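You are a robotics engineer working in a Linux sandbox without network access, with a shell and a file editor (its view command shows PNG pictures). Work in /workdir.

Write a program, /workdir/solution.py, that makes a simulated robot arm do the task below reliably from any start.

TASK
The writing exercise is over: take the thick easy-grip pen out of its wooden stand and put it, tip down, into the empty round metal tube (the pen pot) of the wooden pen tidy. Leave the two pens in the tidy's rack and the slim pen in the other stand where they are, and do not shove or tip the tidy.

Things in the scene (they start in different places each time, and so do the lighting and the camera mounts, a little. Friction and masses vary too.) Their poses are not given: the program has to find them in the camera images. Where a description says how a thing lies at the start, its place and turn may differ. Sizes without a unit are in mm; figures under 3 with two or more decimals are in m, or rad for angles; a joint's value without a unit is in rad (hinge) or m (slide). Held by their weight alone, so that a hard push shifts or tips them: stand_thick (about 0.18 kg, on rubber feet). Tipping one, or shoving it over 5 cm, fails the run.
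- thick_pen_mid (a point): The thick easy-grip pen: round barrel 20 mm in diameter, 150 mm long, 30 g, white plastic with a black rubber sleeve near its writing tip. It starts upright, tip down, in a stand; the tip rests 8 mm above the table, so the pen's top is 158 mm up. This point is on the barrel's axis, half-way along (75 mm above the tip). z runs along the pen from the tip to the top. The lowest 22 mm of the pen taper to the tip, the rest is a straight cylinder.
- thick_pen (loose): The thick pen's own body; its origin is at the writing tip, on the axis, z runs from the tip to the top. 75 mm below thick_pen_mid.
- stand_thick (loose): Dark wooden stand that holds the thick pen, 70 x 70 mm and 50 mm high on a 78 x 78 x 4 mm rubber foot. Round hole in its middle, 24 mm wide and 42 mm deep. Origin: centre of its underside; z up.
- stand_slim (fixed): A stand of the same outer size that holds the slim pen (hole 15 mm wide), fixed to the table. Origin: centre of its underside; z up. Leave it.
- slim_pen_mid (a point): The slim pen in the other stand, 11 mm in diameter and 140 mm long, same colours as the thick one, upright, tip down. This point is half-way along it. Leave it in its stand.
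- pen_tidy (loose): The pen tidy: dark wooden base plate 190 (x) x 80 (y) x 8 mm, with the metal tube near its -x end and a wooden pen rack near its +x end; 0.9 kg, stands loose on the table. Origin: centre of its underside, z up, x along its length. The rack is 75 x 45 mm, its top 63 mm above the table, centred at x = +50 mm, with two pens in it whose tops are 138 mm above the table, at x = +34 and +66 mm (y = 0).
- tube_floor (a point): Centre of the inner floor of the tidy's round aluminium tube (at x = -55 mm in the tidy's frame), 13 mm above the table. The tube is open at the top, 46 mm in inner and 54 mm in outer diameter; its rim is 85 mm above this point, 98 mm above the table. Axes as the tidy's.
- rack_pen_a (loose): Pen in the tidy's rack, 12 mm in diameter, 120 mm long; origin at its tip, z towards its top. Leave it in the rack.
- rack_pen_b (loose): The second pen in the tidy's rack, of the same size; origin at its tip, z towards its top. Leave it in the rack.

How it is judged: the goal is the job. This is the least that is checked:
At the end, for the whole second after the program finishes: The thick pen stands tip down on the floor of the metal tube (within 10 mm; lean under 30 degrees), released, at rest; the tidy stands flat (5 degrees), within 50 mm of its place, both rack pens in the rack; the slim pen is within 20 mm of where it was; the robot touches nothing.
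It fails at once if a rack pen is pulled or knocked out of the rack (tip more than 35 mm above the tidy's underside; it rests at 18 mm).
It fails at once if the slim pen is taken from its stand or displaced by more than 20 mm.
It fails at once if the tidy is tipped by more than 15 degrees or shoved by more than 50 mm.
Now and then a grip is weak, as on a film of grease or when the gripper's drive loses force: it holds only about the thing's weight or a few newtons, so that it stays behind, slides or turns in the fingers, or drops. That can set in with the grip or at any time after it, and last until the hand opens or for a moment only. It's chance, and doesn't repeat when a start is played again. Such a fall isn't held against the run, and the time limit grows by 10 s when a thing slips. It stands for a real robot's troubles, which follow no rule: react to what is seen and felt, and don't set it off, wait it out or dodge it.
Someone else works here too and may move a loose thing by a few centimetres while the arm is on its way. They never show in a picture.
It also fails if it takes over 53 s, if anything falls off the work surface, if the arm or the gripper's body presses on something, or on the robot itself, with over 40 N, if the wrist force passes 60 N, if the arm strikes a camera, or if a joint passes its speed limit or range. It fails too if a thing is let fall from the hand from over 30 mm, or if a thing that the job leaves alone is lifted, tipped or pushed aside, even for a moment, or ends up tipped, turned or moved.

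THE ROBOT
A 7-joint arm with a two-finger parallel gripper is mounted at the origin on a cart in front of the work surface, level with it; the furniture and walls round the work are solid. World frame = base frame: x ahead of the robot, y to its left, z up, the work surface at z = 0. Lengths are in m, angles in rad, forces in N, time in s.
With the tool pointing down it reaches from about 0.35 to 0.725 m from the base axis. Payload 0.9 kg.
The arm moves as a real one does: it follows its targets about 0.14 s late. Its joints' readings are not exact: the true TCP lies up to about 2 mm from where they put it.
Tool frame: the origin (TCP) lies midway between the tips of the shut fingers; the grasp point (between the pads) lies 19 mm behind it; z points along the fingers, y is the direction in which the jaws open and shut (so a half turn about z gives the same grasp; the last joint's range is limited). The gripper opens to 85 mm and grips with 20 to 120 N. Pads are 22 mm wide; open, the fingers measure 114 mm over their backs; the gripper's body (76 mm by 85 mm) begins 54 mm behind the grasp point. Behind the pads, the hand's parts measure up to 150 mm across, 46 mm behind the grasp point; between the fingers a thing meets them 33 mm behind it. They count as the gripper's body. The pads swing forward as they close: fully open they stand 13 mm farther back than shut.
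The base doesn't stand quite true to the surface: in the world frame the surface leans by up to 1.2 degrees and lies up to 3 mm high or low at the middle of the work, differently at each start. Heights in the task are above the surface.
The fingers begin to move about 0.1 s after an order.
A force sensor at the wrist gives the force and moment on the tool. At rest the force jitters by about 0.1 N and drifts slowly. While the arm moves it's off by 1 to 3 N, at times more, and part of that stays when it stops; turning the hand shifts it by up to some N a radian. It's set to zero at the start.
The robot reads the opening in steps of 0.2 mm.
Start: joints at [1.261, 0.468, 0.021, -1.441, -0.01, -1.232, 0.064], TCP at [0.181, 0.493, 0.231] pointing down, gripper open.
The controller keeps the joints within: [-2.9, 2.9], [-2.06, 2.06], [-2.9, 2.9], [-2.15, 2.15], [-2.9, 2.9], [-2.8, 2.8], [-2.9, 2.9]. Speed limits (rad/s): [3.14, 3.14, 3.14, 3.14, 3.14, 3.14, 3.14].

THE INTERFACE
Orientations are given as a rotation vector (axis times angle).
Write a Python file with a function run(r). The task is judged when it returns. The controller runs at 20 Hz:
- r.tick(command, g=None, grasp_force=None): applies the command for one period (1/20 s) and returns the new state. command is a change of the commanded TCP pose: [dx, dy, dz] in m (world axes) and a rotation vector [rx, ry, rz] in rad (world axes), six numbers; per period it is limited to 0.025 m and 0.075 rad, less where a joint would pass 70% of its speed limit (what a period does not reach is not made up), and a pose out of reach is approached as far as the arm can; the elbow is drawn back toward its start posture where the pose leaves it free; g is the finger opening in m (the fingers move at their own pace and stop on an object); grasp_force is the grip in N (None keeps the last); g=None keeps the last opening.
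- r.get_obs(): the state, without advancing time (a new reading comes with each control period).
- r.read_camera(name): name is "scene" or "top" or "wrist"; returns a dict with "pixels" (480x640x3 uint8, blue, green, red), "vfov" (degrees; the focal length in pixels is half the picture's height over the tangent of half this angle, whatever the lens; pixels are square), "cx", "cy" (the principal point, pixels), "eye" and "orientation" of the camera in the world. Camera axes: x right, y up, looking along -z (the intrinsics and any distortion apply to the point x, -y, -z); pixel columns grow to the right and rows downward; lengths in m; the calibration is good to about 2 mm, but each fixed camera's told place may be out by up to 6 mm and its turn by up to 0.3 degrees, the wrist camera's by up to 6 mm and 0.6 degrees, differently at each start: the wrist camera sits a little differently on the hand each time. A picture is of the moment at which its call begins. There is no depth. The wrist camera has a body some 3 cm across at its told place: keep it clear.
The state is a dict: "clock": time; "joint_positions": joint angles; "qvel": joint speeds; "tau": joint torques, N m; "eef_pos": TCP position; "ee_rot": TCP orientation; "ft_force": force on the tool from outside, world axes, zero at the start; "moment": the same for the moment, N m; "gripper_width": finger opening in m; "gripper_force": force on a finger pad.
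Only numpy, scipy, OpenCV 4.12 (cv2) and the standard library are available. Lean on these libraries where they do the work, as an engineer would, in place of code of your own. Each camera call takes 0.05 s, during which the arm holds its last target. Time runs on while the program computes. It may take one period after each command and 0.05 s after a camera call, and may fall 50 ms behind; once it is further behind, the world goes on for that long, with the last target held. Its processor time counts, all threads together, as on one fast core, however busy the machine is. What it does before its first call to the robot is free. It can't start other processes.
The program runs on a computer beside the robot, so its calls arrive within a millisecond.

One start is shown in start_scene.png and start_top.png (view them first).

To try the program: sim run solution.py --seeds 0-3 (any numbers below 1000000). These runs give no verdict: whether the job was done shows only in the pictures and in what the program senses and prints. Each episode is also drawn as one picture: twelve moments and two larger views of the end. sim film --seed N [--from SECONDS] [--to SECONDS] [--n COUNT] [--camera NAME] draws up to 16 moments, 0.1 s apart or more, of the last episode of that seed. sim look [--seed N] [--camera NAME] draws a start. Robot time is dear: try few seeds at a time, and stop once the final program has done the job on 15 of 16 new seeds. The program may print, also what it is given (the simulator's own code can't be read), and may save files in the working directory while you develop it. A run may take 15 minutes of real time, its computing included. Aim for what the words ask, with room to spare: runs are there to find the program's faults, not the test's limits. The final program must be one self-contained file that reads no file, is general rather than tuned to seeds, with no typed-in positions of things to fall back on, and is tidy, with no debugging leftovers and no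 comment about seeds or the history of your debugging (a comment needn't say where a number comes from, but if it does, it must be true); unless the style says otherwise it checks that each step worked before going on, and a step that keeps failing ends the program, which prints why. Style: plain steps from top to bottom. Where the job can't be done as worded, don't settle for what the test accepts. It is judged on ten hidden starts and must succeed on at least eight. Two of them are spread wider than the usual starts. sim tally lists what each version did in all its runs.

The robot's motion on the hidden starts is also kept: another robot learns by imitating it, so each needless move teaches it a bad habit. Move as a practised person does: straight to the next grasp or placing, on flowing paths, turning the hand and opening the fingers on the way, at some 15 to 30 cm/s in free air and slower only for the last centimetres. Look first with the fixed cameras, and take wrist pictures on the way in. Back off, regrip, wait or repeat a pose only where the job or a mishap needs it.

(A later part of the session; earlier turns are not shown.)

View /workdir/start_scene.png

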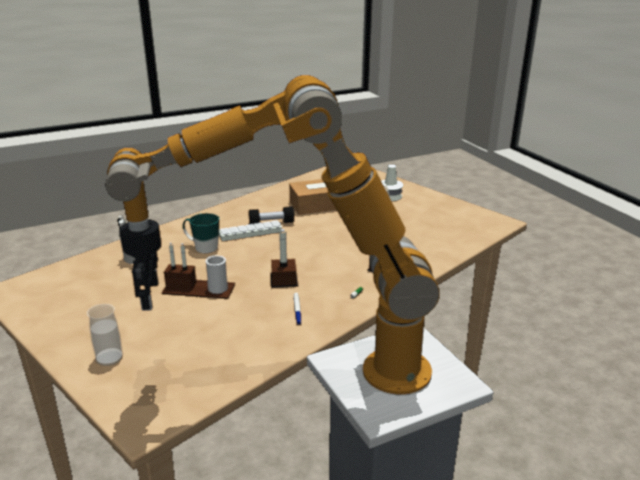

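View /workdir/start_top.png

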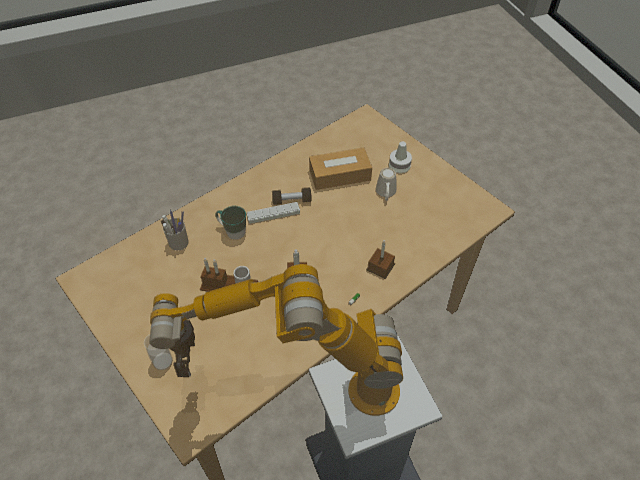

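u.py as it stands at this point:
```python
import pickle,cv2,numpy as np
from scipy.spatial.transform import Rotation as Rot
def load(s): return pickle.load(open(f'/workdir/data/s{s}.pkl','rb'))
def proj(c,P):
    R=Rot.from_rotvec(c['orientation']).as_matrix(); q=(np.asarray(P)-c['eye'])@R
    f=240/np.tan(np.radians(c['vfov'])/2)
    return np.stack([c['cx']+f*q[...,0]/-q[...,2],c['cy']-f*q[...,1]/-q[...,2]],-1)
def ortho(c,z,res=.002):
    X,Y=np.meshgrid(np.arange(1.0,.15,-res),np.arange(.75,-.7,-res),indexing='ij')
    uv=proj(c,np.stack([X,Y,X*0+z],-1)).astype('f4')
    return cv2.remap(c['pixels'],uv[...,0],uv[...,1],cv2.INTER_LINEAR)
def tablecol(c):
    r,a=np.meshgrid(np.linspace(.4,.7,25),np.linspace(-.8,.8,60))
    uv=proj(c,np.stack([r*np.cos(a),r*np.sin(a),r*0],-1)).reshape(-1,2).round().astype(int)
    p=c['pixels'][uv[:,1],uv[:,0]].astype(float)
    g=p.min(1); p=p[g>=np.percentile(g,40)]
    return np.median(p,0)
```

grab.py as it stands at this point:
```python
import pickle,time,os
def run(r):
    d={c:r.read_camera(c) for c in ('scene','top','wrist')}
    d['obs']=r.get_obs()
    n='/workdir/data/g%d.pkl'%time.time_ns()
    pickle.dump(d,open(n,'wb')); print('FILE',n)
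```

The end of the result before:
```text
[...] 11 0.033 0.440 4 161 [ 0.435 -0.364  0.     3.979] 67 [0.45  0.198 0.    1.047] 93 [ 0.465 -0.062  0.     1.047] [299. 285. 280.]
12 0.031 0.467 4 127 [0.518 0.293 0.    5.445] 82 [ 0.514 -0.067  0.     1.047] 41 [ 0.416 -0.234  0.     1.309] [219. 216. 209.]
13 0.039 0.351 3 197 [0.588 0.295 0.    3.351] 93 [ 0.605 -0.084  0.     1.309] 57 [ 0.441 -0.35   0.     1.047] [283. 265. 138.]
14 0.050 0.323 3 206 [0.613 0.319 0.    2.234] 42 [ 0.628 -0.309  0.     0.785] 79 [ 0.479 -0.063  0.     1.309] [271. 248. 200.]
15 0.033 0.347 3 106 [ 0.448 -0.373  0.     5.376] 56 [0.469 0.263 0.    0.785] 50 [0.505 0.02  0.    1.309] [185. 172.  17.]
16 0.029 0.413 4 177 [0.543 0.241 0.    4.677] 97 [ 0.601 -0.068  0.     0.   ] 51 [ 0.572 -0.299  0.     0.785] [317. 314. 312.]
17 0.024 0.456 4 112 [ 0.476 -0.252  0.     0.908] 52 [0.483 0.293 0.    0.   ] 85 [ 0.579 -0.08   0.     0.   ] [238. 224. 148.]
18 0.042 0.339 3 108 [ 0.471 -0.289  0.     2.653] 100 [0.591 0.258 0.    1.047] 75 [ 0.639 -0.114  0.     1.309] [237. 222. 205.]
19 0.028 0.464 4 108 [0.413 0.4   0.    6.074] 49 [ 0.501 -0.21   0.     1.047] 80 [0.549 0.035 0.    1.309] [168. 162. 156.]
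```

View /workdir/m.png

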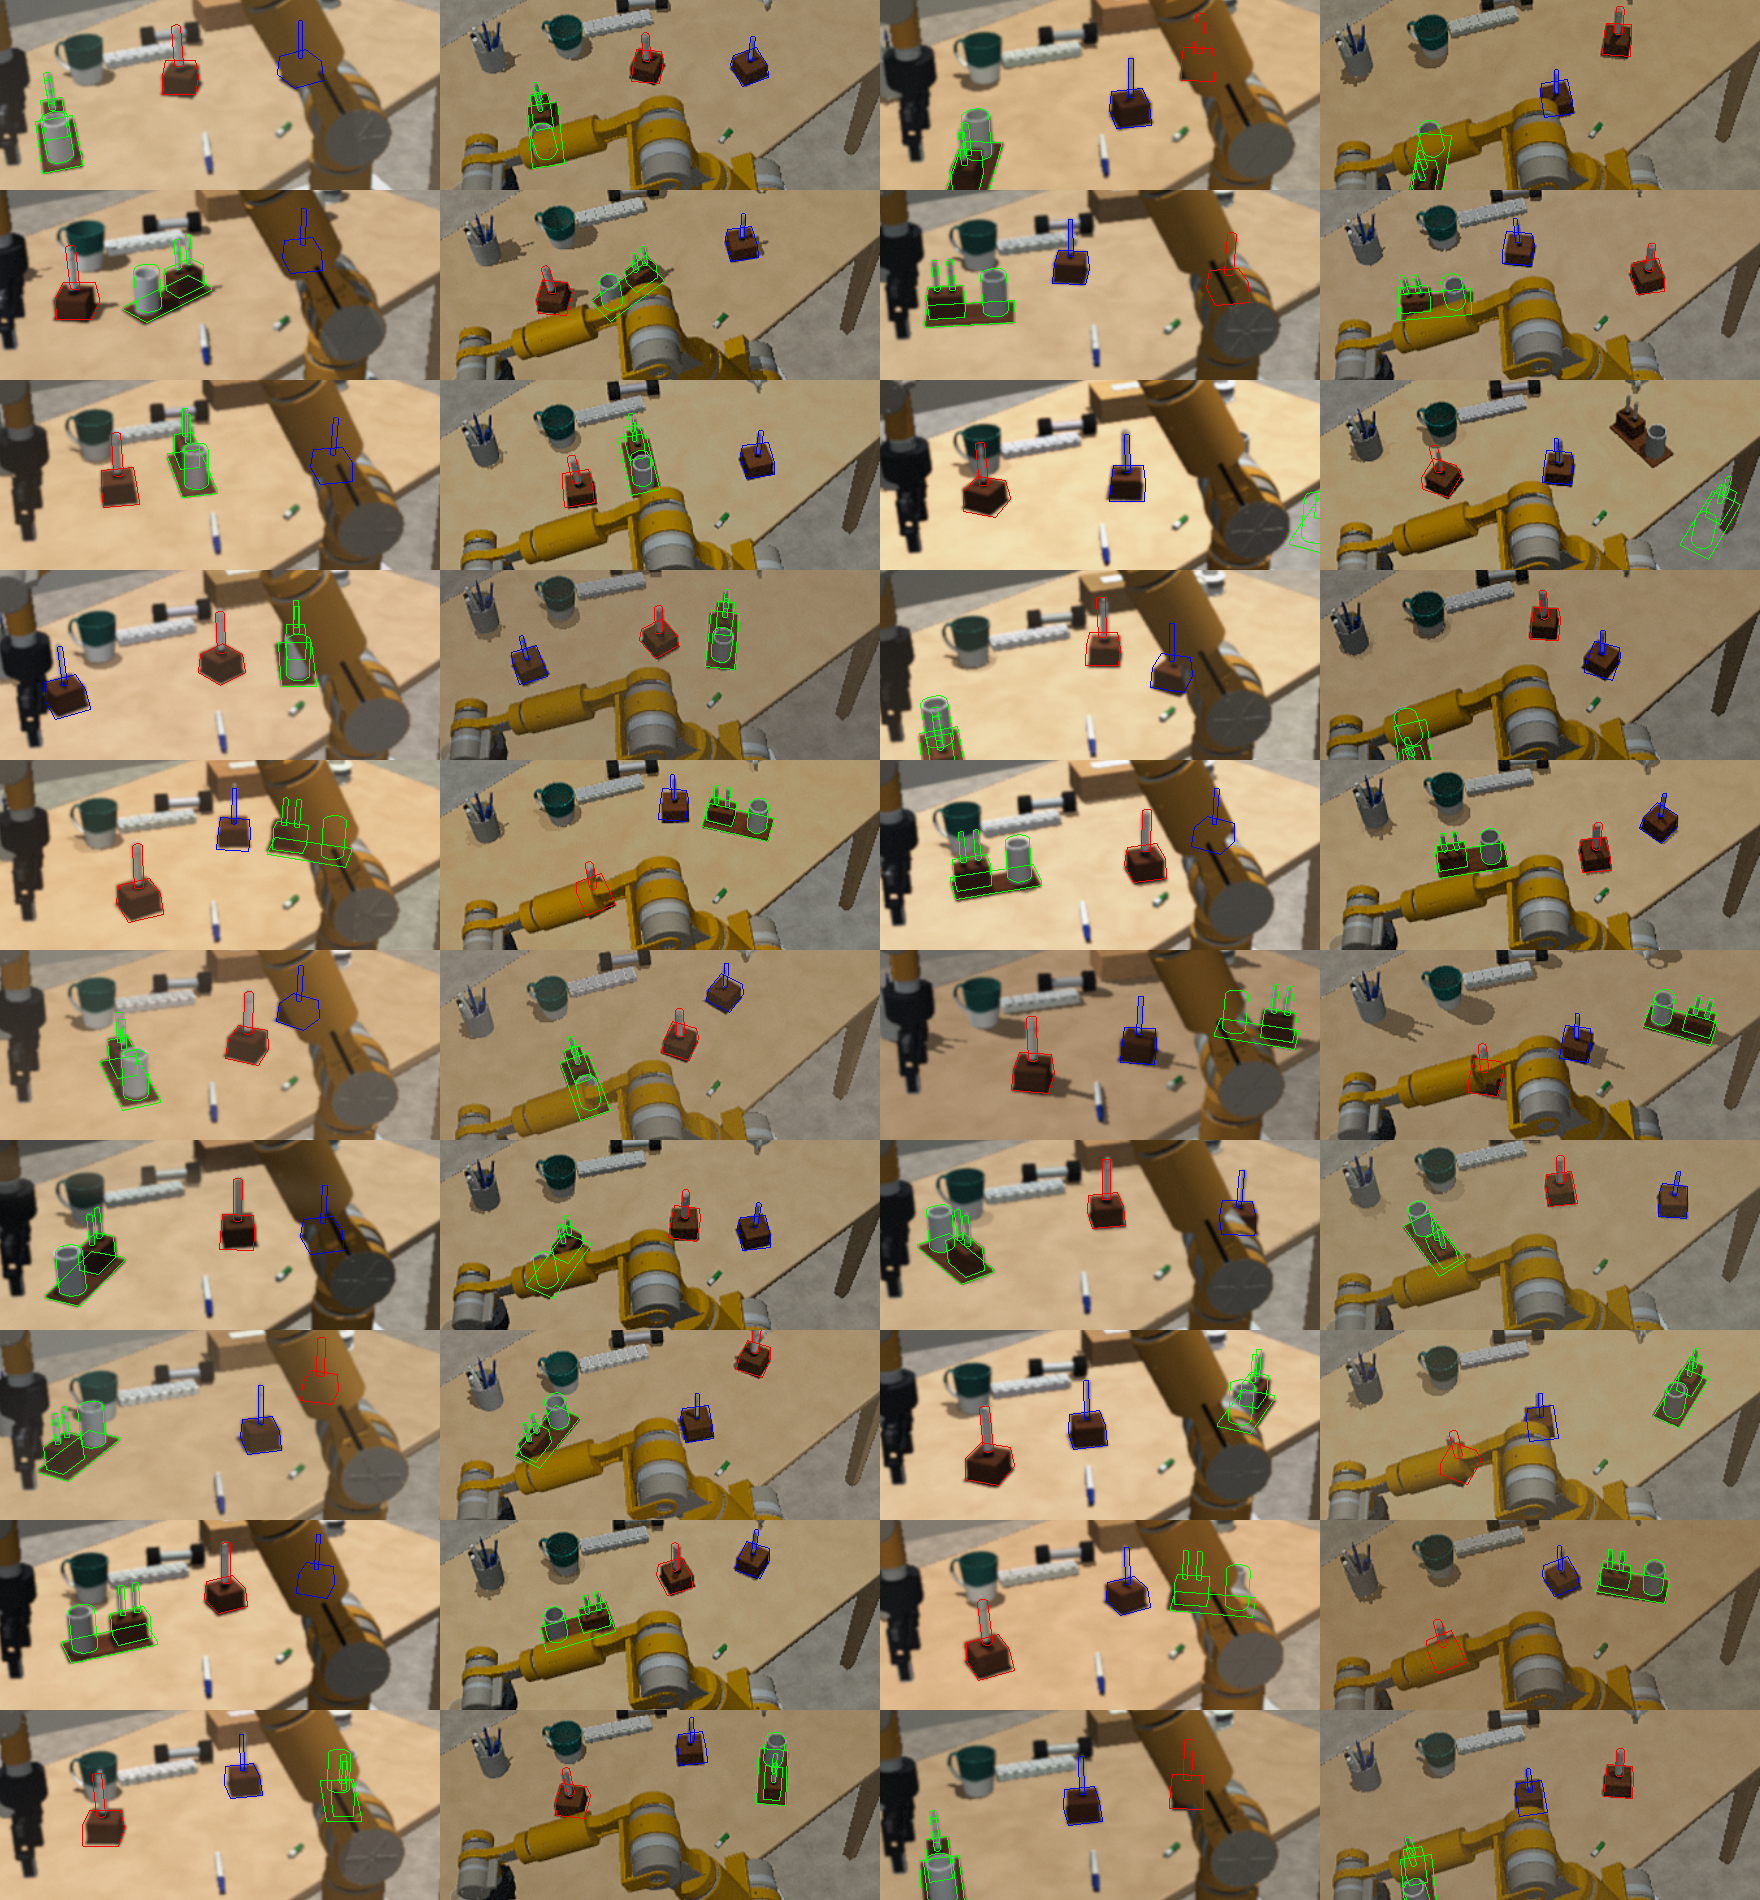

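```bash
cd /workdir; cat vis.py > probe.py; cat >> probe.py <<'E'
import pickle,time
def down(yaw): return Rot.from_euler('z',yaw)*Rot.from_euler('x',np.pi)
def run(r):
    L=[];S=[]
    def shot(n,tag):
        o=r.get_obs();c=r.read_camera(n);S.append((tag,n,c,o));return c
    V=[View(shot(c,'start')) for c in('scene','top')];shot('wrist','start')
    tidy,thick,slim,_,_=survey(V)
    o=r.get_obs();st=dict(p=o['eef_pos'].copy(),R=Rot.from_rotvec(o['ee_rot']))
    def go(p,R,T,tag,g=None,every=0,stop=None):
        p0,R0=st['p'].copy(),st['R'];w=(R*R0.inv()).as_rotvec();n=int(T*20)
        for i in range(1,n+1):
            s=i/n;s=s*s*(3-2*s);pn=p0+(p-p0)*s;Rn=Rot.from_rotvec(w*s)*R0
            o=r.tick(np.r_[pn-st['p'],(Rn*st['R'].inv()).as_rotvec()],g,40);st.update(p=pn,R=Rn);L.append((tag,pn,o))
            if every and i%every==0: shot('wrist',tag)
            if stop and stop(o):return
    s=thick[1][:2];t=place(np.array([-.055,0,0]),tidy[1])[:2]
    Rs=down(np.arctan2(s[1],s[0]));Rt=down(np.arctan2(t[1],t[0]))
    go(np.r_[s,.24],Rs,3,'to',every=12)
    go(np.r_[s,.17],Rs,1,'desc',g=.06,every=10)
    go(np.r_[s,.12],Rs,1,'desc2',every=10)
    go(np.r_[s,.12],Rs,1,'close',g=0,every=20)
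    go(np.r_[s,.27],Rs,1.5,'lift',every=10)
    go(np.r_[t,.27],Rt,2,'carry',every=10);shot('top','over');shot('scene','over')
    go(np.r_[t,.14],Rt,2,'ins',every=10)
    f0=L[-1][2]['ft_force'][2]
    go(np.r_[t,.11],Rt,2,'touch',stop=lambda o:o['ft_force'][2]-f0>4)
    go(st['p'],Rt,.4,'hold',every=8)
    go(st['p'],Rt,.7,'open',g=.07,every=7)
    go(np.r_[t,.25],Rt,1.2,'up',every=6)
    go(np.r_[t,.25],Rt,1,'rest',every=5);shot('top','end');shot('scene','end')
    go(np.r_[t,.3],Rot.from_rotvec([.4,.4,0])*Rt,1.2,'k')
    go(np.r_[t,.3],Rot.from_rotvec([-.4,.3,.7])*Rt,1.5,'k')
    n='/workdir/data/g%d.pkl'%time.time_ns()
    pickle.dump((L,S,tidy,thick,slim),open(n,'wb')); print('FILE',n)
E
cat > ren.py <<'E'
import re,os,sys
t=open('g.log').read()
for b in re.split(r'(?m)^(?=seed \d+:)',t):
    m=re.search(r'FILE (\S+)',b)
    if m and os.path.exists(m[1]): os.rename(m[1],'data/%s%s.pkl'%(sys.argv[1],re.match(r'seed (\d+)',b)[1]))
print(re.sub(r' *FILE .*\n','',t))
E
sim run probe.py --seeds 2-3 > g.log; python3 ren.py p; python3 - <<'E'
from u import *
np.set_printoptions(precision=4,suppress=True,linewidth=150)
for s in (2,3):
    L,S,*_=pickle.load(open(f'data/p{s}.pkl','rb'))
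    T=[]
    for tag,n,c,o in S:
        if n=='wrist':
            im=cv2.resize(c['pixels'],None,fx=.6,fy=.6);cv2.putText(im,tag+' %.3f'%o['eef_pos'][2],(5,20),0,.6,(0,0,255),2);T.append(im)
    T=T[1:26]
    cv2.imwrite(f'w{s}.png',np.vstack([np.hstack(T[5*k:5*k+5]) for k in range(5)]))
    for i,(tag,p,o) in enumerate(L):
        if s==2 and tag not in('k','rest') and (i%4==0 or tag in('close','hold')): print(tag,'%.2f'%o['clock'],p,o['eef_pos']-p,o['ft_force'].round(1),'%.4f %.1f'%(o['gripper_width'],o['gripper_force']))
E
```

View /workdir/w2.png

View /workdir/w3.png

```text
seed 2: ran (22.19 s, 0.14 s of it while the program computed)
  peaks (forces smoothed over 0.04 s; joint_speed as a share of its limit): {'wrist_N': 17.4, 'joint_speed': 0.24}
  printed:
seed 3: ran (21.87 s, 0.12 s of it while the program computed)
  peaks (forces smoothed over 0.04 s; joint_speed as a share of its limit): {'wrist_N': 17.02, 'joint_speed': 0.34}
  printed:
seed 2 drawn, picture: /workdir/pics/film_24_2.png
seed 3 drawn, picture: /workdir/pics/film_24_3.png
2 run

to 0.34 [0.1811 0.4927 0.2309] [-0.0003  0.0001 -0.    ] [-0.1 -0.   0. ] 0.0853 0.0
to 0.54 [0.1887 0.489  0.2311] [-0.007   0.0035 -0.0002] [0.  0.1 0.1] 0.0853 0.0
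to 0.74 [0.2052 0.481  0.2315] [-0.0118  0.0064 -0.0003] [-0.3 -0.1 -0.2] 0.0853 0.0
to 0.99 [0.2292 0.4694 0.232 ] [-0.0105  0.0058  0.0002] [0.8 0.2 1. ] 0.0853 0.0
to 1.19 [0.2593 0.4548 0.2327] [-0.0202  0.0095 -0.0001] [-1.7 -1.1  0.4] 0.0853 0.0
to 1.39 [0.294  0.4379 0.2335] [-0.0226  0.011   0.0015] [ 0.2 -1.2 -1.4] 0.0853 0.0
to 1.64 [0.3319 0.4195 0.2343] [-0.0162  0.0078  0.0013] [ 1.4 -1.1 -0.4] 0.0853 0.0
to 1.84 [0.3716 0.4003 0.2352] [-0.0263  0.013   0.0006] [ 0.9 -0.4 -0.5] 0.0853 0.0
to 2.04 [0.4117 0.3808 0.2361] [-0.0264  0.013   0.0006] [-0.5 -0.9  0.5] 0.0853 0.0
to 2.29 [0.4507 0.3619 0.237 ] [-0.0168  0.0081  0.0007] [ 1.6 -1.  -0.9] 0.0853 0.0
to 2.49 [0.4872 0.3442 0.2378] [-0.023   0.0103  0.0008] [-1.3 -0.9  0.1] 0.0853 0.0
to 2.69 [0.5197 0.3284 0.2386] [-0.021   0.0095  0.0006] [-1.6 -1.2 -0.8] 0.0853 0.0
to 2.94 [0.5469 0.3152 0.2392] [-0.0111  0.0044  0.0006] [-0.2 -0.9 -0. ] 0.0853 0.0
to 3.14 [0.5674 0.3053 0.2397] [-0.013   0.0061  0.0006] [-1.1 -1.6  0.5] 0.0853 0.0
to 3.34 [0.5796 0.2994 0.2399] [-0.0073  0.0033  0.0004] [-0.  -1.5  0.9] 0.0853 0.0
desc 3.59 [0.5825 0.2979 0.2395] [-0.0005  0.0002  0.0008] [-0.9 -1.2  0.2] 0.0853 0.0
desc 3.79 [0.5825 0.2979 0.2291] [0.0006 0.0006 0.0097] [-1.3 -0.8  0.8] 0.0663 0.0
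desc 3.99 [0.5825 0.2979 0.2102] [0.0003 0.0003 0.0138] [-0.5 -0.3  0.1] 0.0599 0.0
desc 4.24 [0.5825 0.2979 0.1897] [0.0001 0.     0.0126] [-1.  -1.2  0.5] 0.0599 0.0
desc 4.44 [0.5825 0.2979 0.1743] [ 0.     -0.0001  0.0098] [-1.  -1.1 -0. ] 0.0599 0.0
desc2 4.69 [0.5825 0.2979 0.1696] [-0.0001 -0.0001  0.0014] [-1.1 -1.2  0.4] 0.0599 0.0
desc2 4.89 [0.5825 0.2979 0.1622] [0.0004 0.0001 0.0062] [-0.9 -1.5  0.6] 0.0599 0.0
desc2 5.09 [0.5825 0.2979 0.1487] [0.0002 0.     0.0095] [-0.8 -1.5 -0.8] 0.0599 0.0
desc2 5.34 [0.5825 0.2979 0.1341] [ 0.0001 -0.      0.0089] [-1.2 -0.9  0.2] 0.0599 0.0
desc2 5.54 [0.5825 0.2979 0.123 ] [ 0.     -0.0001  0.007 ] [-2.  -1.   0.4] 0.0599 0.0
close 5.79 [0.5825 0.2979 0.12  ] [-0.0001 -0.0001  0.0008] [-1.  -0.9 -0.1] 0.0599 0.0
close 5.84 [0.5825 0.2979 0.12  ] [ 0.     -0.0001  0.0005] [-1.1 -1.1  0.4] 0.0599 0.0
close 5.89 [0.5825 0.2979 0.12  ] [0.0001 0.     0.0004] [-1.  -1.3  0.3] 0.0541 0.0
close 5.94 [0.5825 0.2979 0.12  ] [ 0.0001 -0.      0.0003] [-1.2 -1.1  0.2] 0.0469 0.0
close 5.99 [0.5825 0.2979 0.12  ] [ 0.0001 -0.      0.0002] [-1.1 -1.1  0.2] 0.0393 0.0
close 6.04 [0.5825 0.2979 0.12  ] [0.0001 0.     0.0001] [-1.1 -0.9  0.3] 0.0318 0.0
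close 6.09 [0.5825 0.2979 0.12  ] [ 0.     -0.     -0.0001] [-1.4 -1.   0.2] 0.0243 0.0
close 6.14 [0.5825 0.2979 0.12  ] [-0.      0.0002 -0.0002] [-1.6 -1.5  2. ] 0.0190 39.7
close 6.19 [0.5825 0.2979 0.12  ] [ 0.      0.0003 -0.0002] [-1.3 -0.6  2. ] 0.0190 39.8
close 6.24 [0.5825 0.2979 0.12  ] [ 0.0001  0.0003 -0.0002] [-1.4 -0.7  2.2] 0.0190 39.8
close 6.29 [0.5825 0.2979 0.12  ] [ 0.0001  0.0003 -0.0004] [-1.4 -0.5  3. ] 0.0190 39.9
close 6.34 [0.5825 0.2979 0.12  ] [ 0.0001  0.0002 -0.0004] [-1.4 -0.4  3.5] 0.0190 40.0
close 6.39 [0.5825 0.2979 0.12  ] [ 0.0001  0.0003 -0.0005] [-1.5 -0.4  4.2] 0.0190 40.1
close 6.44 [0.5825 0.2979 0.12  ] [ 0.0001  0.0003 -0.0006] [-1.5 -0.3  5.2] 0.0190 40.2
close 6.49 [0.5825 0.2979 0.12  ] [ 0.0002  0.0003 -0.0006] [-1.6 -0.3  5.5] 0.0190 40.3
close 6.54 [0.5825 0.2979 0.12  ] [ 0.0001  0.0002 -0.0005] [-1.3 -0.4  4.9] 0.0190 40.2
close 6.59 [0.5825 0.2979 0.12  ] [ 0.0001  0.0002 -0.0005] [-1.5 -0.3  4.5] 0.0190 40.2
close 6.64 [0.5825 0.2979 0.12  ] [ 0.0001  0.0002 -0.0005] [-1.5 -0.3  3.9] 0.0190 40.2
close 6.69 [0.5825 0.2979 0.12  ] [ 0.      0.0001 -0.0004] [-1.4 -0.2  3.3] 0.0190 40.1
close 6.74 [0.5825 0.2979 0.12  ] [-0.      0.0001 -0.0004] [-1.1 -0.2  3. ] 0.0190 40.1
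lift 6.84 [0.5825 0.2979 0.1205] [-0.0001  0.0001 -0.0008] [-1.1 -0.   2.3] 0.0190 40.0
lift 7.04 [0.5825 0.2979 0.1311] [-0.0008 -0.0004 -0.0096] [-0.7  0.3 -0.9] 0.0190 39.7
lift 7.24 [0.5825 0.2979 0.1524] [-0.0007 -0.0009 -0.0153] [-0.8 -1.7  0.2] 0.0190 39.6
lift 7.49 [0.5825 0.2979 0.1801] [ 0.     -0.0002 -0.0167] [-0.6 -1.  -0.8] 0.0190 39.6
lift 7.69 [0.5825 0.2979 0.2099] [ 0.     -0.0001 -0.0193] [-1.1 -1.2 -0.8] 0.0190 39.6
lift 7.94 [0.5825 0.2979 0.2376] [ 0.0004  0.0001 -0.0112] [-1.9 -1.2  0.4] 0.0190 39.6
lift 8.14 [0.5825 0.2979 0.2589] [-0.0001 -0.0001 -0.0132] [-1.2 -1.1  0.5] 0.0190 39.6
lift 8.34 [0.5825 0.2979 0.2695] [ 0.0003  0.0001 -0.0056] [-1.1 -0.9  0.3] 0.0190 39.6
carry 8.59 [0.5814 0.2957 0.27  ] [0.0012 0.0022 0.0002] [-0.7 -1.  -1. ] 0.0190 39.6
carry 8.79 [0.5769 0.2865 0.27  ] [0.0034 0.0074 0.0011] [-0.7 -1.   0.3] 0.0190 39.6
carry 9.04 [0.5697 0.2718 0.27  ] [0.0034 0.0068 0.0009] [-1.5 -1.6  0.1] 0.0190 39.6
carry 9.24 [0.5606 0.2534 0.27  ] [0.0061 0.0126 0.0003] [-0.7 -0.2 -0.8] 0.0190 39.6
carry 9.44 [0.5504 0.2328 0.27  ] [0.0068 0.0138 0.0005] [ 0.  -0.8  0.2] 0.0190 39.6
carry 9.69 [0.5401 0.2118 0.27  ] [0.0065 0.0129 0.0007] [-0.2 -1.3 -0.4] 0.0190 39.6
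carry 9.89 [0.5304 0.192  0.27  ] [0.0065 0.0131 0.0004] [-1.1 -1.3 -0.7] 0.0190 39.7
carry 10.14 [0.5221 0.1752 0.27  ] [0.0036 0.0069 0.0006] [-1.5 -1.7 -0.5] 0.0190 39.7
carry 10.34 [0.5162 0.1631 0.27  ] [0.0038 0.0077 0.0002] [-1.2 -1.2 -0.1] 0.0190 39.7
carry 10.54 [0.5133 0.1573 0.27  ] [0.0017 0.0032 0.0005] [-1.5 -1.  -0.5] 0.0190 39.7
ins 10.89 [0.5132 0.1571 0.2679] [ 0.0002 -0.      0.0022] [-1.4 -1.   0.2] 0.0190 39.7
ins 11.09 [0.5132 0.1571 0.2594] [ 0.0002 -0.0005  0.0074] [-1.8 -1.1  0.2] 0.0190 39.7
ins 11.34 [0.5132 0.1571 0.2459] [ 0.     -0.0005  0.0081] [-1.9 -1.2 -0.7] 0.0190 39.7
ins 11.54 [0.5132 0.1571 0.2289] [ 0.0004 -0.0003  0.0121] [-1.1 -1.8  0.3] 0.0190 39.6
ins 11.74 [0.5132 0.1571 0.2099] [ 0.0003 -0.0003  0.0127] [-1.2 -0.5  0.6] 0.0190 39.6
ins 11.99 [0.5132 0.1571 0.1905] [ 0.0004 -0.0005  0.012 ] [-1.7 -1.2  1. ] 0.0190 39.6
ins 12.19 [0.5132 0.1571 0.1723] [ 0.0002 -0.0001  0.0121] [-0.6 -1.7  0.2] 0.0190 39.6
ins 12.44 [0.5132 0.1571 0.1568] [-0.0001 -0.0001  0.0067] [-1.  -1.3 -0.3] 0.0190 39.6
ins 12.64 [0.5132 0.1571 0.1456] [0.0003 0.0001 0.0074] [-1.8 -1.4  0.6] 0.0190 39.6
ins 12.84 [0.5132 0.1571 0.1402] [-0.     -0.      0.0033] [-1.2 -0.3  0.1] 0.0190 39.6
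touch 13.09 [0.5132 0.1571 0.1395] [0.0001 0.     0.001 ] [-1.4 -1.1 -0.1] 0.0190 39.6
touch 13.29 [0.5132 0.1571 0.1376] [0.0001 0.     0.0019] [-1.4 -0.8  0. ] 0.0190 39.6
touch 13.49 [0.5132 0.1571 0.1344] [ 0.0001 -0.      0.0026] [-1.5 -1.1 -0.1] 0.0190 39.6
touch 13.69 [0.5132 0.1571 0.1305] [-0.    -0.     0.003] [-1.2 -1.2 -0.1] 0.0190 39.6
touch 13.89 [0.5132 0.1571 0.1261] [-0.     -0.      0.0033] [-1.5 -1.   0.1] 0.0190 39.6
touch 14.09 [0.5132 0.1571 0.1217] [-0.      0.0001  0.0033] [-0.9 -1.3 -0. ] 0.0190 39.6
hold 14.29 [0.5132 0.1571 0.1185] [0.0006 0.0005 0.0034] [-3.1 -0.8 12.8] 0.0190 41.0
hold 14.34 [0.5132 0.1571 0.1185] [0.0009 0.0006 0.0033] [-3.7 -0.9 15.2] 0.0190 41.3
hold 14.39 [0.5132 0.1571 0.1185] [0.0011 0.0007 0.0032] [-4.1 -1.3 15.9] 0.0190 41.3
hold 14.44 [0.5132 0.1571 0.1185] [0.0011 0.0007 0.0032] [-4.2 -1.2 16.3] 0.0190 41.3
hold 14.49 [0.5132 0.1571 0.1185] [0.0012 0.0007 0.0032] [-4.3 -1.1 17. ] 0.0190 41.4
hold 14.54 [0.5132 0.1571 0.1185] [0.0012 0.0007 0.0032] [-4.6 -1.1 17. ] 0.0190 41.4
hold 14.59 [0.5132 0.1571 0.1185] [0.0012 0.0007 0.0032] [-4.5 -1.  17.1] 0.0190 41.4
hold 14.64 [0.5132 0.1571 0.1185] [0.0012 0.0007 0.0032] [-4.5 -0.9 17.2] 0.0190 41.4
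open 14.74 [0.5132 0.1571 0.1185] [0.0012 0.0007 0.0032] [-4.5 -1.  17.3] 0.0190 41.5
open 14.94 [0.5132 0.1571 0.1185] [-0.0001  0.0006  0.0002] [-1.9 -1.5 -0.1] 0.0398 0.0
open 15.19 [0.5132 0.1571 0.1185] [-0.0001  0.0001 -0.    ] [-1.5 -0.9  0.1] 0.0701 0.0
open 15.39 [0.5132 0.1571 0.1185] [ 0. -0. -0.] [-1.5 -1.   0.2] 0.0701 0.0
up 15.64 [0.5132 0.1571 0.1241] [-0.0001 -0.0001 -0.0057] [-1.2 -0.9  0.4] 0.0701 0.0
up 15.89 [0.5132 0.1571 0.1455] [-0.0009 -0.0004 -0.0122] [-0.7 -0.8  1. ] 0.0701 0.0
up 16.09 [0.5132 0.1571 0.176 ] [-0.0005 -0.0002 -0.0206] [-1.8  0.3  0.1] 0.0701 0.0
up 16.34 [0.5132 0.1571 0.2084] [-0.0001 -0.0001 -0.0193] [-0.6 -1.5  0.7] 0.0701 0.0
up 16.59 [0.5132 0.1571 0.2353] [ 0.0003  0.0001 -0.0109] [-1.  -1.8  1.1] 0.0701 0.0
up 16.79 [0.5132 0.1571 0.2493] [-0.0001 -0.0001 -0.008 ] [-2.  -1.6  0. ] 0.0701 0.0
```

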